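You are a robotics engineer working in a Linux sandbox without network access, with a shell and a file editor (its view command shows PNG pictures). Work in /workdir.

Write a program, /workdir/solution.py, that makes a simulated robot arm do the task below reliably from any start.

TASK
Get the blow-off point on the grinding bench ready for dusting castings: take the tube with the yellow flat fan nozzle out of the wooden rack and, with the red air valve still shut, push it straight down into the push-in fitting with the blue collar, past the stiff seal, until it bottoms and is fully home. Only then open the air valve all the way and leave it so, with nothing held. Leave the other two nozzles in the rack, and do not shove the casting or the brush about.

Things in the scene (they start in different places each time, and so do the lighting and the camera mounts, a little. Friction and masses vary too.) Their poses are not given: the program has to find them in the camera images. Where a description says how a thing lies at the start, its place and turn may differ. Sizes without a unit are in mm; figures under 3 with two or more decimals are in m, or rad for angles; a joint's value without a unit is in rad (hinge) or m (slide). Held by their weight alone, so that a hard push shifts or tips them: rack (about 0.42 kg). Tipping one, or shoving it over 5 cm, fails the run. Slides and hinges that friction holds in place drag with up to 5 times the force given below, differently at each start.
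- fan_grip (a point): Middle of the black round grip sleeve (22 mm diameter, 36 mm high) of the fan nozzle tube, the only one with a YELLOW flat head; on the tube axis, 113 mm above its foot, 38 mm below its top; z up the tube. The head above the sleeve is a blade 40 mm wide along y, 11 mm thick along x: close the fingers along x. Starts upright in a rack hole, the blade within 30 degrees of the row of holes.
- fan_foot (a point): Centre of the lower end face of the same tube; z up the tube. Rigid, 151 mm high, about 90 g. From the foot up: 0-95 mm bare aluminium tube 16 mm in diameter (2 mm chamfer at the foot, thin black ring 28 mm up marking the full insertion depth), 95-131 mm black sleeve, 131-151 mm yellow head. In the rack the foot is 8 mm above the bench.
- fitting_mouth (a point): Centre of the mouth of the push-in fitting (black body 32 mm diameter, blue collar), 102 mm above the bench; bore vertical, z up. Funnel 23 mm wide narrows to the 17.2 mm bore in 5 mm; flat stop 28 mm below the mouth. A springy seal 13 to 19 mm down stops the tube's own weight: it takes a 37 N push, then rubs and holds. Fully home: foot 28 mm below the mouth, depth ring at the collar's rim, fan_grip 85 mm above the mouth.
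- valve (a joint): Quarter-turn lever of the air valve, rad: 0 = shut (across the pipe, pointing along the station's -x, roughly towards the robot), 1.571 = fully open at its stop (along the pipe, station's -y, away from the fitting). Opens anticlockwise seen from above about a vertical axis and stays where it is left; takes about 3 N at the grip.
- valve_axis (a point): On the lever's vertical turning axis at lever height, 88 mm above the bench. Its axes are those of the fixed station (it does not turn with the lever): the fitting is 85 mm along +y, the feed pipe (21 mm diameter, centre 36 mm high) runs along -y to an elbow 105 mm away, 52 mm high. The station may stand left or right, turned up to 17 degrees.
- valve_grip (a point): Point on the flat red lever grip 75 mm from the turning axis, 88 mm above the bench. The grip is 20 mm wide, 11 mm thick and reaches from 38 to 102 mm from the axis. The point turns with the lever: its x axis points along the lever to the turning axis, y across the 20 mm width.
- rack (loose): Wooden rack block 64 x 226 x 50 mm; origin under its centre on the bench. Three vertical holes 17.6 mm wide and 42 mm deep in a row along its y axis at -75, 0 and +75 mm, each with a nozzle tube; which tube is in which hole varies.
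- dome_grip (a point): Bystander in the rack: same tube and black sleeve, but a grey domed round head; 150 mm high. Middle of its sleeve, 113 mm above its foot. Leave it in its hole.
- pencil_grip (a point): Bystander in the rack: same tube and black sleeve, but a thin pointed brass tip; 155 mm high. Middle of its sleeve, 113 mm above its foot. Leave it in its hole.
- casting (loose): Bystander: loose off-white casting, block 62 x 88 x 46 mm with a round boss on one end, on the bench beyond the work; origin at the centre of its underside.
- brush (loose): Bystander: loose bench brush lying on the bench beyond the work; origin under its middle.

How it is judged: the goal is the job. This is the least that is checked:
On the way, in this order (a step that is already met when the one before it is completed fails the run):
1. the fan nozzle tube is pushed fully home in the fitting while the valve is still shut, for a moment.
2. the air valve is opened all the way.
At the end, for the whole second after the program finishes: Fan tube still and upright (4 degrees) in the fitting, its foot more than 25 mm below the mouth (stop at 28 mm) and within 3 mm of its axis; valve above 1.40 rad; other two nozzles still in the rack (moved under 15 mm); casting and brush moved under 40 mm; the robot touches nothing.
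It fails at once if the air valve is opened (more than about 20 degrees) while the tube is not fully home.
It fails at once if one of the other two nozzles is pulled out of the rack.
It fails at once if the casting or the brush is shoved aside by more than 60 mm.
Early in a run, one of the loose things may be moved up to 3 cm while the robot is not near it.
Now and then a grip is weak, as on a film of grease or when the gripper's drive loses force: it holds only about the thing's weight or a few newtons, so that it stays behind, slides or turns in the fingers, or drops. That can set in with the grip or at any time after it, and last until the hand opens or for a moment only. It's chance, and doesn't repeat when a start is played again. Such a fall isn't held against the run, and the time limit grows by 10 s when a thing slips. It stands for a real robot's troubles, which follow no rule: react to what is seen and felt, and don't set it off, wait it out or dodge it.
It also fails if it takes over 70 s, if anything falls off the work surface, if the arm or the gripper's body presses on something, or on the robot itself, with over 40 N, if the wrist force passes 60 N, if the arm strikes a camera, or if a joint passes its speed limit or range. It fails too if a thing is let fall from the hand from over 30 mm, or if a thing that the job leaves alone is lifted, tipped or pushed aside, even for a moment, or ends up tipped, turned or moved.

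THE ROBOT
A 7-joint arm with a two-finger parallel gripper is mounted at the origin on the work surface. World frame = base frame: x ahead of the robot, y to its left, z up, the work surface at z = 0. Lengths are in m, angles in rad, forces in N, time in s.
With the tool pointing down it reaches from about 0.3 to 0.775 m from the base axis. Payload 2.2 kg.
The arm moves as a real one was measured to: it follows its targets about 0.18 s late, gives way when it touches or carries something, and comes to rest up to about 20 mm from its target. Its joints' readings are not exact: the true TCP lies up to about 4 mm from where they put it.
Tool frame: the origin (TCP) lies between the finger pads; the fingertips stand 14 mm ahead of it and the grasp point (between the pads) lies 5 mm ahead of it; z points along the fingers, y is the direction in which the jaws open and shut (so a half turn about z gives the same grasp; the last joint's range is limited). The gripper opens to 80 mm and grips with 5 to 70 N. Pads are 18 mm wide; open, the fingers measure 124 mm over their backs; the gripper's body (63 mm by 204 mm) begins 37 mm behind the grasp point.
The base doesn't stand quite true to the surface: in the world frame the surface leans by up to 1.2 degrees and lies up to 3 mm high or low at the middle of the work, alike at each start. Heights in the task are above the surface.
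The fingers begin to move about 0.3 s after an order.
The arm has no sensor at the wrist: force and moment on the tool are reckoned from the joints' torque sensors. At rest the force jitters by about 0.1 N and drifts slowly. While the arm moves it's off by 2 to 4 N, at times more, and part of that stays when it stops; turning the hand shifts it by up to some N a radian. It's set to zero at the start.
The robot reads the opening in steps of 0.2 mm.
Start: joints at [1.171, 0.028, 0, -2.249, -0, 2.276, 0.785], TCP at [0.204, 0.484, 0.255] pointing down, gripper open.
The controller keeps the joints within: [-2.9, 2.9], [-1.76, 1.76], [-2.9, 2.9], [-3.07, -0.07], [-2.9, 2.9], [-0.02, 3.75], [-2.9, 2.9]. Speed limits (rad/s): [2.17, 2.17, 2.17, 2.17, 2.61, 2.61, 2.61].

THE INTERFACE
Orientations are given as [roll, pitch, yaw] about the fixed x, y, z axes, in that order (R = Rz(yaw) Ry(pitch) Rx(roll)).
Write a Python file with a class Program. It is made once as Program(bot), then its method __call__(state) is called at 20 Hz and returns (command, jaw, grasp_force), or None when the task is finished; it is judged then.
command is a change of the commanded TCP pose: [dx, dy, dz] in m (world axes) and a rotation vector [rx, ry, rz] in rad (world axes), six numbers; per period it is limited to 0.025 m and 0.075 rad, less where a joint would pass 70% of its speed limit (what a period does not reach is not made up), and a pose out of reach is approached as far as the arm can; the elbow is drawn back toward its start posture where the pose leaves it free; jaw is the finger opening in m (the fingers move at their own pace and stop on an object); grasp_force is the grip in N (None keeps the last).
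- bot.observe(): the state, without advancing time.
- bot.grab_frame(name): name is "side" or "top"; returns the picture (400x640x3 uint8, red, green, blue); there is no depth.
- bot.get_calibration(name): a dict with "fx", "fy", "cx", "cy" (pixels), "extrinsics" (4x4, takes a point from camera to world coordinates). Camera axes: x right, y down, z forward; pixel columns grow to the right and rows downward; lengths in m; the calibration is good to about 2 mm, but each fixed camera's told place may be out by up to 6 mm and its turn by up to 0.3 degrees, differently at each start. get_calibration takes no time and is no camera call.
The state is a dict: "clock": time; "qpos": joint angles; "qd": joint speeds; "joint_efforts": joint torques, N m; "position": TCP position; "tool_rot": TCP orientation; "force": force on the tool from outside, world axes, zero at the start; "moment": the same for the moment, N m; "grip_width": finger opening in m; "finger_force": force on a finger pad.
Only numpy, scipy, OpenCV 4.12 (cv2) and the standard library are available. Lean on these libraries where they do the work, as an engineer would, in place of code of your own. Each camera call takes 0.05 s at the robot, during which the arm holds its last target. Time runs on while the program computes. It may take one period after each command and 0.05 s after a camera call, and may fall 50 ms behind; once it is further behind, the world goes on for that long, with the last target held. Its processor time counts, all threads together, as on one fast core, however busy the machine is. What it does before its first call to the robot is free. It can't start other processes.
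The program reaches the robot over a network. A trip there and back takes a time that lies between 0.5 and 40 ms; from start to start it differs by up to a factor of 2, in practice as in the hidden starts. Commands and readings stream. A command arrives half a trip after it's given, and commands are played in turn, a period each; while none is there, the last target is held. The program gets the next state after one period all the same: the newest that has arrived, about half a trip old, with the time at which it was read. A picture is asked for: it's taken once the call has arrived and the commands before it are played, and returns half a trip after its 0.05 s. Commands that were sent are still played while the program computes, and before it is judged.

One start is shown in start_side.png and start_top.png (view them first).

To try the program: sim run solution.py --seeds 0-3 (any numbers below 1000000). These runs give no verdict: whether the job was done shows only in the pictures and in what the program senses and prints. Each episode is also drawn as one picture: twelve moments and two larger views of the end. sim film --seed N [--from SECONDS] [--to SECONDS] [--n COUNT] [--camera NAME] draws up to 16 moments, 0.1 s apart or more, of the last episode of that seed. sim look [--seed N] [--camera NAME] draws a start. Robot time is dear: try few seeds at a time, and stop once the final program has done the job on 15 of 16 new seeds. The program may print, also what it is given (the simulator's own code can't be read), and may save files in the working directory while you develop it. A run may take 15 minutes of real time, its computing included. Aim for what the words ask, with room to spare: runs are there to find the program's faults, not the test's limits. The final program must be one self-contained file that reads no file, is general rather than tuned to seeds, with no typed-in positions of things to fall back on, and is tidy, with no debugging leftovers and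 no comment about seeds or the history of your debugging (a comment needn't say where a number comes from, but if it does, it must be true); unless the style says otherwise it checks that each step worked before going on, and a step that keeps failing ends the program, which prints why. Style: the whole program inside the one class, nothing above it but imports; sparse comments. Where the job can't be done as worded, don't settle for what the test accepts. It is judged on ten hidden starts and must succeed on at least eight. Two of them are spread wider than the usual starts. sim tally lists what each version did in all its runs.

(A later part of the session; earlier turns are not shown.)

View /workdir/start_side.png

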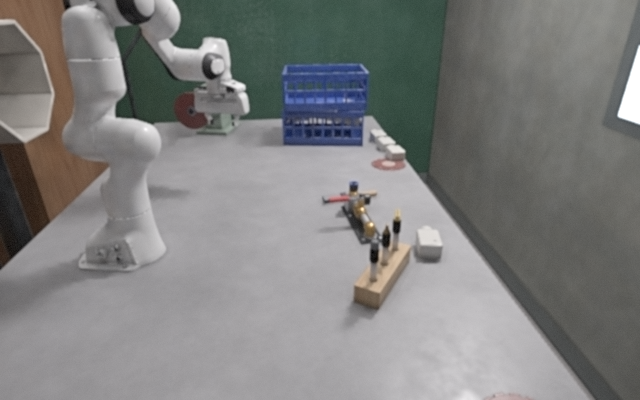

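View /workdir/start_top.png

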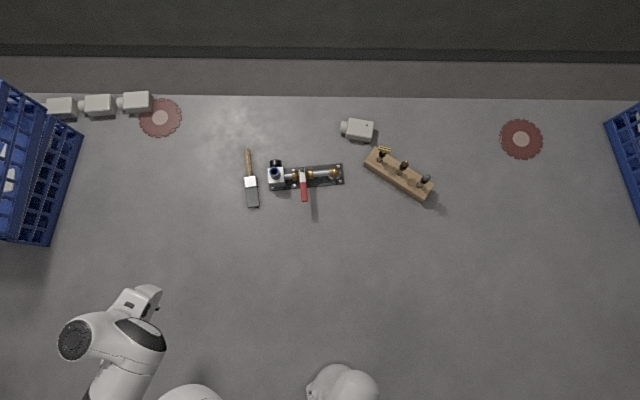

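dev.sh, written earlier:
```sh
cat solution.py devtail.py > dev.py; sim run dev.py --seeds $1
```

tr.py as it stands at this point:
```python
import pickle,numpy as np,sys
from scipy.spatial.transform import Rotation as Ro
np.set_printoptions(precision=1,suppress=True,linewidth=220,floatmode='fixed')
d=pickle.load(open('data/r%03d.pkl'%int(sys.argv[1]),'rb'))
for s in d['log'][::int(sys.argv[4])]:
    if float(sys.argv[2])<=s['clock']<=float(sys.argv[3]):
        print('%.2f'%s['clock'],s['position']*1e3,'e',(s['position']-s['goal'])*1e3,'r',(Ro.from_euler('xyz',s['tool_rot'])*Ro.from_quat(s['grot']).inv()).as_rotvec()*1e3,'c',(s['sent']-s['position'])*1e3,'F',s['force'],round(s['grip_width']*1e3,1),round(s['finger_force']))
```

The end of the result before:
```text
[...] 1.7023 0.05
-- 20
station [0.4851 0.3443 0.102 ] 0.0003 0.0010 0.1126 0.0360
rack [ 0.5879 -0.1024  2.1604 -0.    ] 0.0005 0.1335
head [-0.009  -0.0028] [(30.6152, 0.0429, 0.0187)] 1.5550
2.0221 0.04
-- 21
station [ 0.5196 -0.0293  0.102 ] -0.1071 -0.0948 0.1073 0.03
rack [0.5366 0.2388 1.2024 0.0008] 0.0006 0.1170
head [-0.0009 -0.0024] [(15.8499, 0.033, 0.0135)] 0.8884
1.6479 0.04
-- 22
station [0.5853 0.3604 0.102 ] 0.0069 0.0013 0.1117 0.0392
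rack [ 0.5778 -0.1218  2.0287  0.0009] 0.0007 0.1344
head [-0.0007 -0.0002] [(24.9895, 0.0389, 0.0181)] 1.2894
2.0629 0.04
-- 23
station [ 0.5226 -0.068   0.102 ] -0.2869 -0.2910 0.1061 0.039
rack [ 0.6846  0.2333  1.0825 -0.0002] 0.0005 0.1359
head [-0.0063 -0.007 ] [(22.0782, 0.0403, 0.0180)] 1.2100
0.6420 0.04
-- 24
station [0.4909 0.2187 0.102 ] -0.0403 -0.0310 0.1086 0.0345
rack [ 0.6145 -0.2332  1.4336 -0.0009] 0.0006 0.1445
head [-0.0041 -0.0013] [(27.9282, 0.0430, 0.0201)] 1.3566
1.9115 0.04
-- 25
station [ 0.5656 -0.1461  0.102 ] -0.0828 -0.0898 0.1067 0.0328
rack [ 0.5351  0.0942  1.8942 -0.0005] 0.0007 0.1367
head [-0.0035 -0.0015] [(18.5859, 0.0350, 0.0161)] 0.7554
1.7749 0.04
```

```bash
cd /workdir; sh dev.sh 0
```

```text
seed 0: ran (47.44 s)
  peaks (forces smoothed over 0.04 s; joint_speed as a share of its limit): {'wrist_N': 44.04, 'joint_speed': 0.56}
  printed:
    data/r000.pkl
    station [0.6889 0.0087 0.102 ] -0.3093887706868471 -0.28491060501170384 0.11118314048852741 0.0345
    pinch 5.8167 0.031098999999999998 [-0.0051  0.0016 -0.002 ]
    pinch 9.1167 0.031779999999999996 [-0.0065 -0.0027 -0.002 ]
    shift 12.0167 [-0.0065 -0.0027  0.0007] mouth [0.6824 0.006  0.1027]
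    rack [0.5953 0.2089 1.6142 0.0005] 0.0006772780544221573 0.15498707
    head [-0.0025 -0.0007] [(36.684196, 0.04568105220794678, 0.02757575798034668)] 0.7842333
    tube [0.5888 0.2062 0.0087] 1.9664763152207803
    grasp 20.6 0.020884 [ 0.0002  0.0007 -0.    ]
    hover 26.4 [ 0.119   0.1564 12.1861]
    touch 28.4583 [  1.573   -2.5743 -18.4763] [-0.9421 -2.3588  8.5829]
    pushed 33.4583 [  2.7486  -2.2949 -32.0647] [-2.2634 -1.5707 44.1607]
    lever 39.525 0.019749 [-0.0009 -0.0005  0.0001]
    turned 43.125 0.019976 [-0.0001 -0.0018 -0.001 ] [-8.1227  9.2669 -0.965 ]
seed 0 drawn, picture: /workdir/pics/film_4_0.png
1 run
```

View /workdir/pics/film_4_0.png

```bash
cd /workdir; python3 tr.py 0 3 45 5; cat > fr.py <<'E'
import pickle,numpy as np,sys,cv2
rows=[]
for k in sys.argv[1:]:
    d=pickle.load(open('data/r%03d.pkl'%int(k),'rb'))
    for n,i,im in d['frames']:
        if n!='side': continue
        s=d['log'][min(i,len(d['log'])-1)]; c=d['cal'][n]; P=s['position']-[0,0,.06]
        if P[0]<.35: P=d['mouth']+[0,0,.04]
        l=(P-c['extrinsics'][:3,3])@c['extrinsics'][:3,:3]; uv=l[:2]/l[2]*c['fx']+[c['cx'],c['cy']]
        t=cv2.resize(cv2.getRectSubPix(im[:,:,::-1].copy(),(65,101),tuple(uv.round())),None,fx=5,fy=5,interpolation=cv2.INTER_CUBIC)
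        cv2.putText(t,'%s %.1f'%(k,s['clock']),(5,20),0,.6,(0,0,255),2); rows.append(t)
while len(rows)%5: rows.append(rows[0]*0)
cv2.imwrite('z.png',np.vstack([np.hstack(rows[i:i+5]) for i in range(0,len(rows),5)]))
E
python3 fr.py 0
```

View /workdir/z.png

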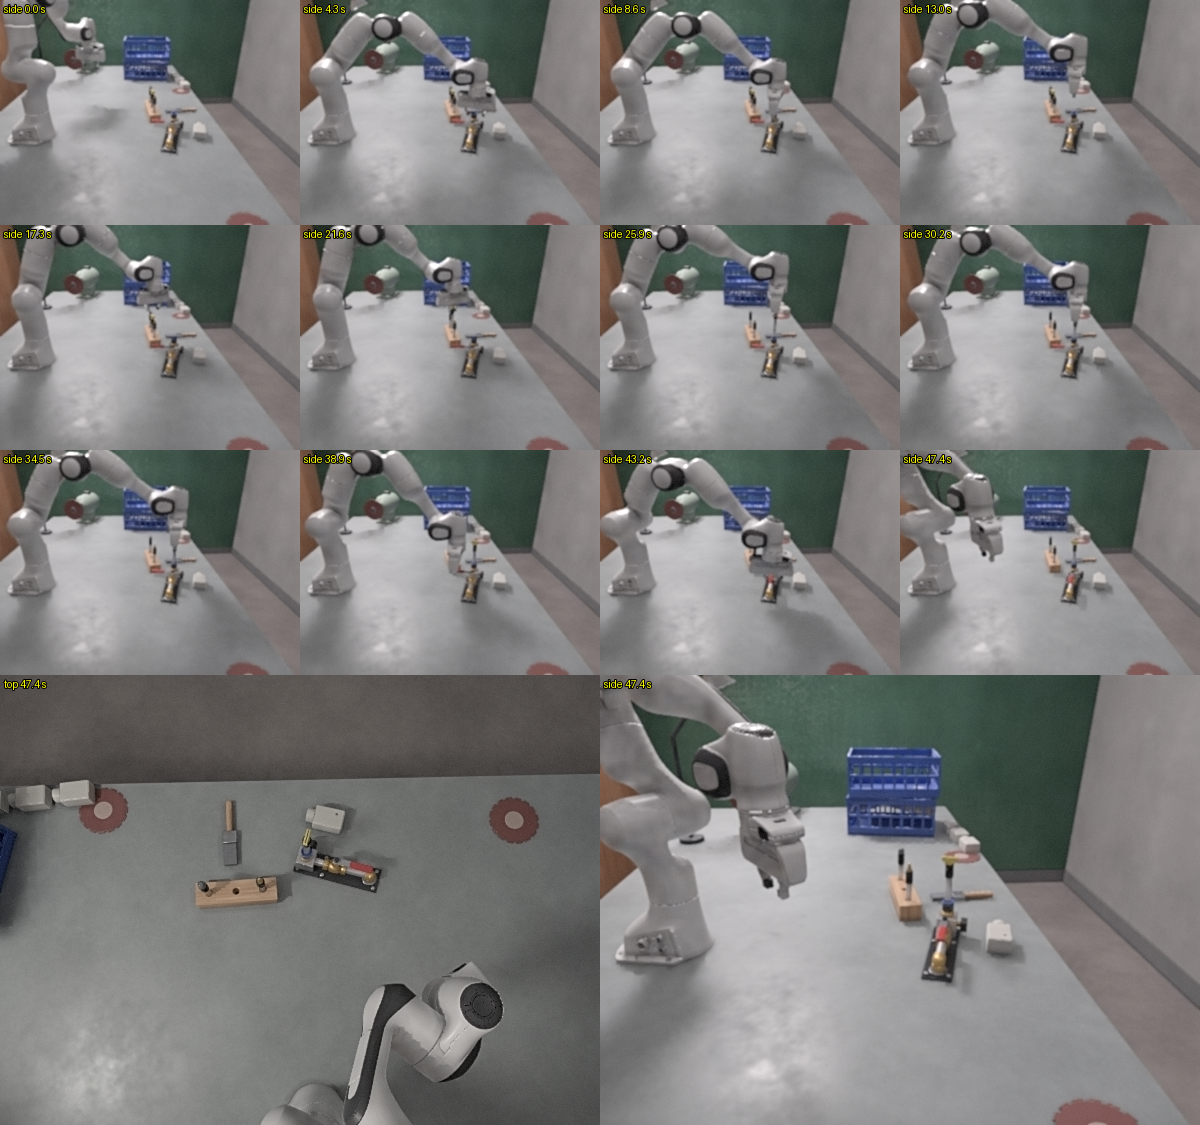

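```text
3.12 [693.0  13.5 156.9] e [ 4.1  4.8 46.3] r [12.1  7.3  6.3] c [ -3.0  -9.6 -55.1] F [0.5 1.3 0.6] 69.9 0
3.37 [687.9   8.1  98.6] e [-0.9 -0.6 -1.4] r [-2.8  5.1  4.5] c [ 4.4 -2.9  0.2] F [-2.3 -0.5 -0.5] 69.9 0
3.62 [688.1   6.6  87.3] e [ -0.8  -2.1 -12.7] r [1.6 4.0 5.5] c [ 6.0  2.4 17.5] F [-3.8  0.1 -1.7] 69.9 0
3.87 [692.7  11.0  98.7] e [ 3.8  2.3 -1.3] r [  2.1 -12.6  13.5] c [-4.1 -6.1  7.1] F [-3.3  0.2 -2.0] 69.9 0
4.12 [691.7   7.5  99.9] e [ 2.8 -1.2 -0.1] r [-0.1 -6.8  1.8] c [-6.2 -0.7  4.7] F [-2.1  1.8 -0.8] 69.9 0
4.37 [690.4   8.0  98.7] e [ 1.5 -0.7 -1.3] r [ 1.3 -0.5  1.4] c [-5.8  0.0  7.8] F [-2.0  1.0 -1.2] 69.9 0
4.62 [690.4  10.6  98.9] e [ 1.5  1.9 -1.1] r [-0.7 -0.3  1.5] c [-7.2 -5.6  8.7] F [-2.3  0.5 -1.1] 69.9 0
4.87 [689.6   7.0 100.3] e [ 0.7 -1.7  0.3] r [ 0.9 -0.1 -0.6] c [-7.1  0.6  6.6] F [-2.2  1.2 -1.4] 69.9 0
5.12 [688.5   8.9  99.9] e [-0.4  0.2 -0.1] r [0.7 2.1 0.1] c [-5.2 -1.5  7.0] F [-2.3  0.2 -1.1] 69.9 0
5.37 [688.4  10.7  99.8] e [-0.5  2.0 -0.2] r [-0.1  2.6  0.7] c [-5.3 -3.1  7.3] F [-2.7 -0.4 -0.6] 50.2 0
5.62 [684.2  11.3  99.8] e [-4.7  2.6 -0.2] r [ 2.3 12.2 -0.3] c [-1.1 -3.7  7.5] F [-1.2  0.3 -1.4] 31.1 40
5.87 [684.2  11.4  99.8] e [-0.0  0.0  0.0] r [ 0.5  8.0 -0.3] c [-5.8 -1.1  7.3] F [-1.9  0.5 -1.0] 31.1 40
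6.12 [684.0  11.5  99.8] e [-0.2  0.2 -0.0] r [-0.7 -4.3 -0.4] c [-5.4 -1.5  7.4] F [ 2.3 -0.3 -2.2] 31.1 40
6.37 [683.3  12.0 100.4] e [-0.9  0.7  0.6] r [-0.7 -4.4  0.6] c [-3.4 -2.8  6.2] F [-0.7  0.2 -1.6] 50.8 0
6.62 [683.4  11.4 100.7] e [-0.8  0.1  0.9] r [ 0.3 -4.9 81.6] c [-2.8 -2.2  4.8] F [-1.3  0.8 -1.4] 54.9 0
6.87 [683.4  11.1 100.7] e [-0.7 -0.1  0.9] r [ -0.1  -4.9 209.8] c [-2.1 -1.6  3.9] F [-1.5  2.2 -2.0] 54.9 0
7.12 [683.6   9.3 101.3] e [-0.4 -1.7  1.4] r [ -8.0  -4.9 273.9] c [-2.0  2.1  2.0] F [ 0.1  1.6 -1.1] 54.9 0
7.37 [683.1  11.8 102.1] e [-0.9  1.1  2.2] r [ -2.6  -3.3 282.6] c [-0.5 -2.2 -1.4] F [ 3.8 -2.3 -1.4] 54.9 0
7.62 [682.2  10.4 100.1] e [-1.7 -0.1  0.1] r [ -3.5  -0.3 248.1] c [ 2.2 -0.7  0.9] F [ 7.3 -2.7 -1.0] 54.9 0
7.87 [681.9   9.5  99.3] e [-2.0 -0.8 -0.7] r [ -3.2   0.3 167.7] c [4.7 1.6 3.1] F [ 7.8 -4.9 -0.3] 54.9 0
8.12 [681.9  11.1 100.3] e [-1.9  0.8  0.3] r [-2.5  0.4 44.8] c [ 6.5 -1.4  1.4] F [ 7.2 -7.2 -0.7] 54.9 0
8.37 [682.9  10.9 100.7] e [-1.0  0.6  0.7] r [ -2.9  -0.5 -25.6] c [ 6.3 -1.8  0.1] F [ 5.7 -8.5  0.1] 54.9 0
8.62 [683.6  11.2  99.4] e [-0.3  0.9 -0.6] r [  4.6   0.0 -27.5] c [ 5.4 -2.0  2.3] F [ 5.5 -8.7  0.3] 53.3 0
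8.87 [682.5   6.0  98.6] e [-1.3 -4.3 -1.4] r [ -4.7   8.0 -15.3] c [6.4 3.2 4.8] F [ 1.6 -9.7  4.0] 31.8 40
9.12 [682.5   6.0  98.6] e [0.0 0.0 0.0] r [ 0.0  9.3 -9.6] c [ 5.1 -1.1  3.5] F [ 3.5 -8.7  1.7] 31.8 40
9.37 [682.6   5.9  98.6] e [ 0.0 -0.1 -0.0] r [ 3.6  9.5 -4.3] c [ 5.1 -0.8  3.5] F [ 2.7 -6.5  2.9] 31.8 40
9.62 [685.9   6.9  99.4] e [3.4 0.9 0.9] r [ 2.4 -6.6  6.3] c [-2.3 -2.9  1.7] F [ 5.2 -8.5 -0.4] 46.5 0
9.87 [685.7   6.3  98.9] e [  3.3   0.3 -19.8] r [ 1.7 -6.1 10.8] c [-5.4 -2.8 25.1] F [ 5.5 -8.7 -0.1] 54.9 0
10.12 [687.3   4.8 113.7] e [  4.9  -1.2 -14.3] r [  0.2 -11.1   9.0] c [-12.5   0.8  27.8] F [ 6.2 -7.9 -1.4] 54.9 0
10.37 [683.5   7.4 137.3] e [1.1 1.4 9.3] r [ 3.0 -4.4  2.4] c [-9.0 -4.1 -6.2] F [ 6.5 -9.2  0.0] 54.9 0
10.62 [676.5   5.4 130.6] e [-5.9 -0.7  2.6] r [ 1.1 12.5  1.6] c [ 6.1 -1.0 -2.0] F [ 6.3 -7.8  0.6] 35.2 0
10.87 [677.8   5.8 127.7] e [-4.6 -0.2  1.9] r [0.9 6.0 0.4] c [ 9.3 -0.9  0.4] F [ 5.3 -8.2  1.4] 18.4 0
11.12 [679.0   7.2 127.4] e [-3.4  1.2  5.4] r [0.3 1.8 1.0] c [11.0 -4.2 -6.4] F [ 5.1 -8.5  0.1] 17.9 0
11.37 [681.0   4.9 121.5] e [-1.4 -1.1  3.2] r [ 0.1  1.8 -0.3] c [ 9.9 -0.3 -4.1] F [ 3.9 -8.1  0.1] 17.9 0
11.62 [682.5   5.6 117.0] e [ 0.1 -0.4  2.5] r [-1.5  0.4 -0.2] c [ 7.7 -0.5 -1.9] F [ 4.6 -8.0 -0.1] 17.9 0
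11.87 [682.6   6.5 116.8] e [0.2 0.4 6.1] r [ 0.2 -0.1  0.0] c [ 7.3 -2.4 -9.6] F [ 3.8 -8.2  2.3] 17.9 1
12.12 [682.7   6.5 116.6] e [  0.0   0.1 -11.7] r [ 0.6 -0.1 -0.4] c [ 7.5 -1.9  9.0] F [ 2.0 -8.0  7.1] 17.9 4
12.37 [686.6   6.6 122.2] e [  4.1   0.5 -52.2] r [ -1.3 -10.3   0.9] c [-0.8 -2.6 58.0] F [ 4.3 -7.2 -2.2] 17.9 0
12.62 [688.0   6.4 168.9] e [  5.6   0.4 -33.8] r [ 2.0 -5.7  0.4] c [-9.3 -2.9 45.6] F [ 6.5 -7.6 -2.0] 17.9 0
12.87 [683.5   5.1 214.2] e [23.5 14.1  8.1] r [  1.8  -7.1 -52.2] c [-29.1 -17.3  -6.0] F [ 7.3 -7.5  0.1] 17.9 0
13.12 [661.9 -10.7 203.3] e [ 59.3  36.7 -11.4] r [  -7.7   18.6 -151.3] c [-72.4 -46.9  17.8] F [ 8.0 -5.2 -0.3] 17.9 0
13.37 [607.7 -63.7 208.6] e [ 82.9  35.8 -17.7] r [   1.0    7.3 -170.0] c [-102.0  -37.5   31.3] F [ 6.3 -6.3 -1.1] 17.9 0
13.62 [ 521.9 -112.6  237.3] e [80.8 42.9 -1.6] r [   7.8    4.4 -171.3] c [-105.9  -42.7    4.8] F [ 7.0 -5.5 -0.9] 17.9 0
13.87 [ 425.8 -165.9  241.9] e [59.6 39.8 -8.2] r [  -1.5    6.7 -143.1] c [-85.2 -42.2  10.7] F [ 4.1 -1.0  0.4] 17.9 0
14.12 [ 346.7 -219.1  249.4] e [32.1 21.1 -8.4] r [  2.3 -11.1 -94.0] c [-47.8 -14.8  16.1] F [ 3.6 -2.5 -0.8] 17.9 0
14.37 [ 304.6 -238.4  262.7] e [ 4.0 10.7  2.8] r [ -0.7 -12.7 -10.8] c [-14.3 -12.7  -1.6] F [ 3.5 -1.0 -0.5] 17.9 0
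14.73 [ 293.5 -245.5  262.0] e [-24.9 -24.6   5.5] r [ -0.5  -7.9 -60.1] c [20.9 26.2 -6.3] F [ 2.1 -3.3 -0.7] 17.9 0
14.98 [ 312.6 -217.0  258.6] e [-43.3 -55.4   9.3] r [  -7.3    8.1 -160.7] c [ 45.4  65.8 -13.8] F [ 0.5 -3.1 -1.1] 32.9 0
15.23 [ 357.5 -145.8  248.4] e [-48.4 -63.2   8.7] r [  -1.3   -2.2 -205.2] c [ 56.5  71.7 -14.0] F [ 1.4 -1.7  0.5] 54.0 0
15.48 [404.5 -67.0 237.6] e [-56.5 -71.4   8.5] r [  -5.3   -4.0 -217.3] c [ 70.6  80.9 -12.4] F [-3.8 -0.8 -0.4] 54.9 0
15.73 [463.2  16.7 231.8] e [-50.8 -71.2  12.7] r [  -3.9   -3.7 -203.4] c [ 70.8  87.7 -23.4] F [-1.4 -0.7  0.0] 54.9 0
15.98 [521.0 108.3 214.8] e [-36.3 -48.2   4.1] r [  16.3   -1.4 -160.4] c [ 58.4  55.7 -10.7] F [-5.4  1.9 -0.9] 54.9 0
16.23 [567.2 168.2 202.7] e [-16.7 -30.3  -2.9] r [  6.3   4.2 -87.3] c [32.6 36.1  4.3] F [-6.8 -0.5  0.7] 54.9 0
16.48 [591.0 205.9 204.1] e [ 2.2 -0.3 -0.6] r [4.7 3.2 0.8] c [7.7 1.7 2.1] F [-6.1 -0.5 -1.0] 54.9 0
16.73 [594.2 212.3 203.3] e [ 5.4  6.1 -1.4] r [ 4.7  2.8 16.8] c [ -0.8 -11.5   4.2] F [-7.0  0.4 -0.9] 54.9 0
16.98 [596.5 205.0 202.6] e [ 7.7 -1.2 -2.1] r [-1.9  2.2  5.9] c [-9.5 -0.2  7.2] F [-6.1 -0.4 -1.5] 54.9 0
17.23 [593.4 208.7 202.5] e [ 4.5  2.5 -2.2] r [-6.5  2.6 14.1] c [-11.0  -7.2   9.5] F [-5.7 -1.5 -1.3] 54.9 0
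17.54 [588.6 203.9 206.1] e [-0.2 -2.3  6.6] r [-8.6  3.5  4.6] c [-4.5 -0.0 -1.3] F [-6.7 -2.4 -2.9] 54.9 0
17.79 [586.5 203.7 201.9] e [-2.3 -2.5 40.9] r [-5.3  2.5  0.8] c [  0.2   3.7 -43.1] F [-7.6 -1.8 -0.3] 54.9 0
18.04 [584.3 207.4 162.4] e [-4.5  1.2 27.7] r [ 0.6 -0.8  6.7] c [  8.0  -3.1 -35.9] F [-4.8 -0.4  1.9] 54.9 0
18.29 [589.3 203.1 129.9] e [ 0.5 -3.1 -4.8] r [ 3.2 -4.1 -3.4] c [2.0 5.8 6.8] F [-7.3 -1.4 -0.6] 54.9 0
18.54 [589.1 207.8 131.0] e [ 0.3  1.6 -3.7] r [ 2.2 -7.4  4.3] c [ 1.7 -1.1  8.8] F [-6.6 -2.7 -0.1] 54.9 0
18.79 [589.2 207.7 131.9] e [ 0.4  1.5 -2.8] r [ 0.3 -2.9  0.3] c [ 1.5 -3.6 10.6] F [-7.1 -1.0 -1.2] 54.9 0
19.04 [590.6 204.3 133.9] e [ 1.8 -1.9 -0.8] r [-1.0 -2.0 -7.7] c [-2.4  3.6  8.7] F [-5.9 -2.3 -1.6] 54.9 0
19.29 [588.9 208.8 134.7] e [ 0.1  2.6 -0.0] r [ 0.1 -0.9 -2.2] c [-0.3 -4.9  7.5] F [-5.8 -1.9 -1.5] 54.9 0
19.54 [589.7 205.9 134.5] e [ 0.9 -0.3 -0.2] r [-1.8 -0.7 -6.7] c [-2.0 -1.5  8.0] F [-5.5 -0.3 -0.9] 54.9 0
19.85 [589.7 206.0 134.5] e [ 0.9 -0.2 -0.2] r [-0.1  0.0 -2.4] c [-3.1 -0.7  8.2] F [-5.5 -0.5 -0.5] 54.9 0
20.10 [589.2 207.5 134.7] e [0.4 1.3 0.0] r [-0.1 -0.3 -0.6] c [-2.2 -2.6  8.0] F [-5.4 -0.4 -0.1] 44.9 0
20.35 [589.5 206.6 134.8] e [0.6 0.4 0.0] r [-0.2 -0.0 -1.1] c [-2.5 -1.7  7.8] F [-5.9 -0.4 -0.5] 20.9 70
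20.60 [589.4 206.6 134.7] e [ 0.0  0.0 -0.6] r [-0.2  0.1 -0.1] c [-1.8 -1.3  8.5] F [-5.3 -0.4 -0.2] 20.9 70
20.85 [589.2 206.7 135.1] e [ -0.3   0.0 -17.0] r [-0.6  1.2 -0.2] c [-1.3 -1.4 28.1] F [-5.3 -0.6 -1.7] 20.9 70
21.10 [589.2 206.3 150.9] e [ -0.3  -0.4 -26.0] r [-1.8  2.2 -0.2] c [-0.9 -0.5 44.9] F [-6.3 -0.6 -3.3] 20.9 70
21.35 [589.3 206.6 186.3] e [-0.1 -0.0 -3.4] r [-0.2 -1.4 -0.6] c [-1.0 -0.9 13.3] F [-7.4  0.1 -0.4] 20.9 70
21.60 [588.1 206.5 196.3] e [ -1.3  -0.1 -23.6] r [-0.1 -1.5  0.2] c [ 1.7 -0.9 30.2] F [-6.3  1.1 -2.7] 20.9 70
21.85 [590.5 206.1 214.5] e [  1.1  -0.5 -64.2] r [-4.7  8.7 -0.6] c [-1.6  0.5 82.1] F [-6.1  0.5 -4.4] 20.9 70
22.10 [591.8 207.5 287.5] e [  2.4   0.8 -31.1] r [ 0.8 -4.1 -1.5] c [-6.9 -2.3 50.6] F [-6.9 -0.8 -2.0] 20.9 70
22.35 [584.7 205.7 334.8] e [-6.3  2.6 14.8] r [ 2.0 -7.4 38.9] c [ 9.3 -2.9 -5.8] F [-7.3  0.0 -1.1] 20.9 70
22.60 [588.4 199.9 325.1] e [-8.7  9.8  5.1] r [  0.9   8.1 162.9] c [15.4 -9.2 -1.3] F [-7.4  0.4 -1.1] 20.9 70
22.85 [597.9 186.0 317.7] e [-8.7 16.4 -2.3] r [ -2.6  13.2 221.9] c [ 15.2 -15.5  11.8] F [-6.1  2.4 -1.7] 20.9 70
23.10 [607.9 166.5 322.9] e [-10.6  22.6   2.9] r [ -0.7  -1.5 254.4] c [ 18.0 -24.4   2.3] F [-3.7  0.3 -0.8] 20.9 70
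23.35 [618.6 139.0 321.9] e [-13.3  23.9   1.9] r [ -1.0  -3.3 275.4] c [ 23.9 -26.3   0.9] F [-1.8  2.4 -1.6] 20.9 70
23.60 [635.9 109.8 317.7] e [-9.7 24.1 -2.3] r [ -1.2  -7.4 273.2] c [ 18.3 -26.9   9.1] F [ 1.9 -1.1 -3.0] 20.9 70
23.85 [649.2  80.3 320.1] e [-9.2 22.3  0.1] r [ -2.0  -6.2 252.0] c [ 16.1 -25.4   6.3] F [ 3.9 -1.0 -3.0] 20.9 70
24.10 [660.0  52.8 321.8] e [-9.5 18.7  1.8] r [ -0.8  -2.0 210.4] c [ 18.1 -21.4   1.8] F [ 5.7 -3.2 -2.8] 20.9 70
24.35 [672.2  29.7 318.0] e [-5.5 13.4 -2.0] r [ -2.4   0.8 148.2] c [ 12.7 -15.5   8.8] F [ 6.9 -6.7 -1.4] 20.9 70
24.60 [680.3  13.4 319.8] e [-1.9  6.5 -0.2] r [-2.3  1.1 65.6] c [ 7.3 -8.0  7.2] F [ 4.7 -4.7 -1.4] 20.9 70
24.85 [683.2   4.3 321.5] e [ 0.6 -1.6 12.2] r [ -2.7  -0.7 -14.4] c [ 4.1  2.8 -8.0] F [ 3.7 -6.1 -1.1] 20.9 70
25.10 [683.6   6.5 309.9] e [ 1.0  0.5 43.0] r [  1.9  12.1 -16.9] c [  2.9  -0.2 -46.1] F [ 4.2 -7.6  0.0] 20.9 70
25.35 [686.9   7.5 261.3] e [ 4.3  1.6 20.5] r [  1.3   1.8 -16.1] c [ -6.4  -3.8 -25.5] F [ 5.6 -6.9 -1.7] 20.9 70
25.60 [682.0   5.8 226.8] e [ -0.6  -0.2 -13.9] r [  4.0  11.1 -19.4] c [ 0.7 -0.9 19.6] F [ 5.4 -8.9 -0.8] 20.9 70
25.85 [683.7   7.6 237.1] e [ 1.1  1.6 -3.7] r [ 6.7 -4.6 -6.6] c [-2.6 -5.1 13.2] F [ 4.7 -8.4 -1.2] 20.9 70
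26.10 [684.3   6.1 242.7] e [1.8 0.1 1.9] r [  1.4 -12.3  -0.1] c [-5.4 -3.4  2.8] F [ 5.8 -8.0  0.0] 20.9 70
26.35 [682.5   5.6 241.1] e [-0.0 -0.3  0.3] r [ 2.5 -3.8  2.5] c [-3.2 -2.3  4.6] F [ 5.8 -8.6 -0.2] 20.9 70
26.66 [682.2   6.5 240.6] e [-0.4  0.5  4.9] r [ 1.7 -1.7  7.7] c [-2.2 -4.1 -0.8] F [ 5.2 -9.3 -0.1] 20.9 70
26.91 [681.1   5.1 237.2] e [-1.5 -0.8  6.5] r [2.1 4.1 7.4] c [ 0.6 -1.6 -5.9] F [ 5.2 -9.5  0.4] 20.9 70
27.16 [680.6   5.6 229.1] e [-1.9 -0.3  3.4] r [ 1.4 12.0  9.0] c [ 3.4 -1.6 -1.2] F [ 5.8 -9.0 -0.4] 20.9 70
27.41 [682.9   6.3 224.9] e [0.3 0.3 4.2] r [-0.2  0.8  2.9] c [-0.2 -3.0 -2.2] F [ 6.3 -8.5 -0.6] 20.9 70
27.66 [682.6   4.8 222.2] e [ 0.0 -1.1  6.4] r [-0.1 -1.0  1.0] c [ 0.3  0.0 -7.6] F [ 6.3 -8.0  0.5] 20.9 70
27.91 [683.1   3.9 217.2] e [ 0.6 -2.1  6.5] r [-3.2 -3.1  0.2] c [ -1.1   3.5 -10.3] F [ 5.8 -9.2  1.0] 20.9 70
28.16 [683.5   3.7 210.6] e [ 0.9 -2.3  4.9] r [-4.2 -3.1 -0.0] c [-2.2  5.9 -8.1] F [  4.9 -10.2   3.5] 20.9 70
28.41 [683.5   3.7 210.3] e [ 0.9 -2.2  9.6] r [-2.7 -3.4 -0.3] c [ -3.2   8.1 -19.9] F [  4.7 -11.1   7.7] 20.9 70
28.66 [683.8   3.3 210.1] e [ 0.2 -0.4  4.8] r [-2.3 -5.9 -1.1] c [ -2.0   5.1 -11.2] F [  4.9 -10.0   8.5] 20.9 70
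28.91 [683.8   3.1 210.0] e [ 0.2 -0.7  9.7] r [ 0.8 -5.7 -1.9] c [ -2.2   6.1 -16.1] F [  4.6 -10.1   9.7] 20.9 70
29.16 [683.8   3.3 209.9] e [ 0.2 -0.5 14.7] r [-0.2 -5.6  0.4] c [ -2.3   6.4 -21.0] F [  4.7 -10.7  10.6] 20.9 70
29.41 [683.6   3.4 209.3] e [ 0.1 -0.3 19.1] r [ 0.2 -4.7  1.3] c [ -2.3   6.6 -25.5] F [  5.4 -10.6   9.4] 20.9 70
29.66 [683.2   4.2 198.1] e [-0.4  0.5 12.9] r [0.1 4.8 0.8] c [ -0.9   4.9 -19.2] F [  6.5 -10.7   8.8] 20.9 70
29.91 [683.8   4.0 198.1] e [ 0.2  0.3 17.8] r [ 0.9  2.3 -0.2] c [ -1.8   4.8 -24.2] F [ 4.8 -9.8  9.7] 20.9 70
30.16 [684.2   4.0 198.0] e [ 0.6  0.2 22.7] r [0.4 0.5 0.1] c [ -2.9   4.7 -29.1] F [ 3.9 -9.9 12.0] 20.9 70
30.41 [684.5   3.9 197.9] e [ 0.9  0.1 27.6] r [ 0.2 -1.3  0.2] c [ -4.2   4.6 -34.0] F [ 3.3 -9.8 14.8] 20.9 70
30.66 [684.7   3.8 197.8] e [ 1.1  0.0 32.5] r [ 0.3 -2.8  0.2] c [ -5.6   4.8 -38.9] F [ 3.1 -9.9 17.6] 20.9 70
30.91 [684.9   3.7 197.7] e [ 1.3 -0.0 37.4] r [ 0.1 -4.0 -0.1] c [ -7.1   4.9 -43.8] F [ 2.7 -9.9 21.0] 20.9 70
31.16 [685.0   3.7 197.6] e [ 1.4 -0.0 42.3] r [ 0.1 -4.8 -0.1] c [ -8.7   4.9 -48.7] F [ 3.1 -9.8 23.2] 20.9 70
31.41 [685.0   3.7 197.4] e [ 1.4 -0.1 47.2] r [ 0.1 -5.2 -0.3] c [-10.1   5.1 -53.6] F [ 3.1 -9.9 26.4] 20.9 70
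31.66 [685.0   3.7 197.3] e [ 1.4 -0.1 52.1] r [ 0.0 -5.4 -0.2] c [-11.4   5.1 -58.5] F [  2.9 -10.2  28.8] 20.9 70
31.91 [684.9   3.7 197.2] e [ 1.3 -0.1 57.0] r [ 0.1 -5.3 -0.2] c [-12.7   5.3 -63.3] F [  3.2 -10.2  30.7] 20.9 70
32.16 [684.9   3.7 197.1] e [ 1.3 -0.1 61.9] r [-0.0 -5.4 -0.2] c [-14.0   5.4 -68.2] F [  3.3 -10.1  33.4] 20.9 70
32.41 [684.9   3.6 197.0] e [ 1.3 -0.1 66.8] r [ 0.0 -5.5 -0.1] c [-15.3   5.5 -73.1] F [  3.3 -10.0  35.3] 20.9 70
32.66 [684.8   3.7 196.9] e [ 1.3 -0.1 71.7] r [-0.0 -5.5 -0.0] c [-16.5   5.6 -78.0] F [  3.3 -10.5  37.7] 20.9 70
32.91 [684.8   3.7 196.8] e [ 1.2 -0.1 76.2] r [ 0.0 -5.3 -0.2] c [-17.6   5.7 -82.6] F [  3.0 -10.5  40.2] 20.9 70
33.16 [684.7   3.7 196.7] e [ 1.1 -0.1 79.6] r [-0.0 -5.2 -0.2] c [-18.6   5.7 -86.0] F [  3.1 -10.5  42.2] 20.9 70
33.41 [684.7   3.7 196.7] e [ 1.1 -0.1 81.9] r [-0.0 -5.0 -0.1] c [-19.6   5.8 -88.3] F [  3.4 -10.5  43.3] 20.9 70
33.72 [684.7   3.7 196.7] e [ 1.1 -0.1 53.7] r [-0.0 -5.0 -0.1] c [-20.7   5.9 -60.1] F [  3.6 -10.4  43.6] 20.9 70
33.97 [682.6   4.3 197.5] e [-1.0  0.5  8.5] r [0.5 4.0 0.4] c [-17.6   4.6 -14.9] F [  7.7 -11.2  20.7] 20.9 70
34.22 [680.3   4.7 198.2] e [-3.3  1.0 -2.5] r [ 1.0 14.3  0.4] c [-11.0   3.0  -3.9] F [ 11.2 -10.7   4.2] 20.9 70
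34.47 [680.3   4.7 198.2] e [ 0.0 -0.0  0.0] r [ 1.0 14.3  0.1] c [-15.3   4.4  -6.4] F [ 11.1 -10.5   4.1] 20.9 70
34.72 [680.0   5.1 197.9] e [-0.3  0.4 -0.2] r [-0.0 14.2 -0.2] c [-14.7   3.4  -5.9] F [ 7.8 -8.9  1.5] 22.5 0
34.97 [674.1   9.0 194.2] e [-6.2  4.3 -4.0] r [ 3.0 24.2  2.5] c [-0.1 -6.5  4.2] F [ 7.4 -9.4 -0.3] 45.6 0
35.22 [676.8   5.4 194.7] e [ -2.8   0.3 -13.8] r [ 3.0  9.4 -2.9] c [-0.5 -2.5 17.9] F [ 5.5 -8.1 -1.7] 59.9 0
35.47 [678.8   4.7 204.9] e [  2.1  -1.9 -42.2] r [ 1.9 -5.7 -2.3] c [-5.9  1.2 53.5] F [ 5.5 -9.4 -3.6] 59.9 0
35.72 [675.1   7.0 249.8] e [  0.8   0.5 -14.4] r [ 3.5 -3.3  2.3] c [-3.7 -1.7 28.8] F [ 4.8 -7.9 -0.9] 59.9 0
36.02 [671.1   6.6 276.4] e [29.8 19.5 12.2] r [ 1.2 -2.6  2.9] c [-33.9 -24.2 -10.0] F [ 5.0 -8.6  2.6] 59.9 0
36.27 [648.5 -14.1 257.9] e [53.1 25.9 -6.2] r [ -5.4  17.3 -21.5] c [-65.7 -36.9  16.3] F [ 8.1 -5.7 -2.1] 50.6 0
36.52 [599.3 -52.1 265.9] e [20.9 -2.1  3.1] r [ -5.1   3.9 -10.7] c [-39.5   1.6   5.2] F [ 6.2 -8.6 -1.3] 49.9 0
36.77 [567.0 -52.3 271.3] e [-11.4  -2.3  47.4] r [-2.0 -6.5  0.7] c [  3.6   4.2 -48.0] F [ 4.2 -8.5  1.7] 49.9 0
37.02 [567.2 -47.9 226.7] e [-11.3   2.1  67.8] r [-3.3 -5.2  8.8] c [  9.5  -4.7 -74.4] F [ 5.3 -7.7 -0.4] 49.9 0
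37.27 [573.2 -49.7 151.9] e [-5.2  0.2 46.8] r [-7.1  2.7  8.1] c [  8.7  -2.7 -58.6] F [  5.9 -10.3   1.1] 49.9 0
37.52 [572.4 -51.0  89.8] e [-6.0 -1.1 -3.9] r [-5.4  6.0 -0.8] c [15.4  0.3  3.2] F [ 5.9 -9.0 -0.6] 49.9 0
37.77 [581.0 -49.9  86.1] e [ 2.6  0.0 -7.6] r [-2.8 -5.9 -1.4] c [ 2.8 -1.2 13.0] F [  4.5 -10.0   0.0] 49.9 0
38.02 [584.2 -50.5  91.6] e [ 5.8 -0.5 -2.1] r [ -1.6 -11.5  -2.9] c [-8.3 -0.0  8.5] F [ 5.1 -8.3 -0.9] 49.9 0
38.27 [581.9 -50.6  93.2] e [ 3.5 -0.6 -0.5] r [ 0.5 -1.0 -3.8] c [-8.6  0.9  6.7] F [ 7.1 -9.6 -1.4] 49.9 0
38.52 [579.2 -49.2  92.6] e [ 0.8  0.8 -1.1] r [ 1.8  2.7 -2.2] c [-5.9 -1.9  8.6] F [ 7.7 -9.4 -0.7] 49.9 0
38.77 [578.6 -50.0  94.1] e [ 0.2 -0.0  0.4] r [ 1.7  1.3 -3.8] c [-5.2 -0.8  6.3] F [ 7.3 -9.1 -1.3] 49.9 0
39.02 [578.3 -49.8  94.1] e [-0.2  0.2  0.4] r [ 2.1  1.8 -2.4] c [-4.8 -1.1  5.7] F [ 7.3 -8.8 -1.2] 40.0 0
39.27 [577.5 -50.4  93.8] e [-0.9 -0.4  0.1] r [ 2.3  3.0 -0.8] c [-4.0 -0.4  6.1] F [  7.5 -10.2  -2.5] 19.7 40
39.52 [577.5 -50.5  93.8] e [-0.9 -0.4  0.1] r [ 2.4  3.0 -1.7] c [-4.0 -0.4  6.1] F [ 7.9 -8.6 -2.0] 19.7 40
39.77 [577.5 -50.5  93.8] e [0.1 3.0 0.1] r [  2.3   3.0 -42.7] c [-4.8 -3.9  6.1] F [ 8.0 -8.2 -1.8] 19.7 40
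40.02 [577.2 -51.7  93.7] e [1.5 9.6 0.0] r [   4.9    3.3 -115.9] c [ -6.3 -11.7   6.2] F [ 7.4 -6.0 -1.3] 19.7 40
40.27 [575.3 -60.0  93.6] e [ 0.7 12.6 -0.1] r [   9.2    4.2 -154.6] c [ -5.5 -15.8   6.3] F [ 6.5 -4.4 -0.7] 19.7 40
40.52 [574.0 -72.3  93.6] e [-1.3 14.3 -0.1] r [   8.2    1.2 -177.0] c [ -3.3 -18.3   6.3] F [ 9.3 -1.9 -5.8] 19.7 40
40.77 [574.7 -86.3  93.4] e [-4.3 15.3 -0.3] r [   9.2  -11.4 -192.5] c [  0.2 -20.3   6.6] F [13.3 -0.9 -8.1] 19.7 41
41.02 [ 578.4 -101.7   93.2] e [-7.4 14.8 -0.5] r [  10.1  -19.5 -200.3] c [  3.9 -20.7   7.0] F [ 9.4 -0.2 -5.1] 19.7 41
41.27 [ 585.0 -116.4   93.1] e [-10.2  13.1  -0.6] r [   9.6  -18.7 -195.6] c [  7.6 -19.9   7.4] F [11.3  0.8 -6.5] 20.0 41
41.52 [ 594.7 -130.0   93.0] e [-11.5   9.7  -0.7] r [   7.6  -12.7 -178.7] c [  9.7 -16.9   7.7] F [ 8.4  2.5 -7.8] 20.0 41
41.77 [ 605.8 -140.6   92.9] e [-11.4   6.3  -0.8] r [   5.6   -8.4 -149.3] c [ 10.3 -13.5   8.0] F [ 6.7  1.6 -7.2] 20.0 42
42.02 [ 617.1 -148.3   92.8] e [-9.2  2.9 -0.9] r [   3.8   -6.2 -110.9] c [ 8.7 -9.9  8.3] F [ 5.2  1.3 -7.6] 20.0 42
42.27 [ 626.6 -152.9   92.8] e [-5.6  0.4 -0.9] r [  2.3  -4.1 -63.0] c [ 5.3 -7.0  8.6] F [ 3.8 -0.3 -7.4] 20.0 42
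42.52 [ 632.7 -155.2   92.8] e [-1.1 -1.4 -0.9] r [ 2.8 -3.2 -7.2] c [ 0.7 -4.6  8.9] F [ 3.1  0.4 -6.0] 20.0 42
42.77 [ 633.7 -155.5   92.8] e [-0.1 -1.7 -0.9] r [ 3.3 -0.9 13.1] c [-0.2 -3.7  9.2] F [ 2.4 -0.0 -6.0] 20.0 42
43.02 [ 633.8 -155.5   92.8] e [-0.1 -1.7 -0.9] r [ 0.5  0.5 14.2] c [-0.2 -3.2  9.5] F [ 0.7  0.5 -4.0] 20.0 42
43.27 [ 633.8 -155.6   92.7] e [ 0.0 -0.1 -0.1] r [-3.7  3.3 13.5] c [-0.4 -5.1  8.6] F [-1.6  2.0 -0.8] 20.0 42
43.52 [ 633.5 -156.5   92.8] e [-0.3 -1.0  0.0] r [-3.2  4.2 25.5] c [ 0.3 -3.2  8.5] F [-2.4  1.4 -0.6] 25.4 0
43.77 [ 633.2 -158.1   93.3] e [-0.5 -2.5 -0.8] r [-3.5  3.9 30.7] c [1.2 2.0 8.5] F [-2.6  1.3 -0.5] 48.1 0
44.02 [ 634.5 -155.3   95.4] e [  0.8   0.8 -39.2] r [ 1.8  0.7 20.5] c [-1.1 -2.7 52.5] F [-2.0 -0.7 -2.0] 49.9 0
44.27 [ 635.7 -158.2  135.8] e [  2.3  -1.1 -66.4] r [-1.3  3.2  8.9] c [-5.1  1.5 86.2] F [-1.9  0.2 -3.1] 49.9 0
44.52 [ 634.0 -158.1  218.5] e [  0.7  -0.2 -39.7] r [-3.5 -0.9 -2.6] c [-4.2  1.7 55.1] F [-1.5  1.0 -1.7] 49.9 0
44.77 [ 629.5 -155.6  274.9] e [1.9 4.0 5.1] r [-4.8 -3.6  4.8] c [ 0.0 -6.2  2.8] F [-2.8  1.0 -1.0] 49.9 0
```

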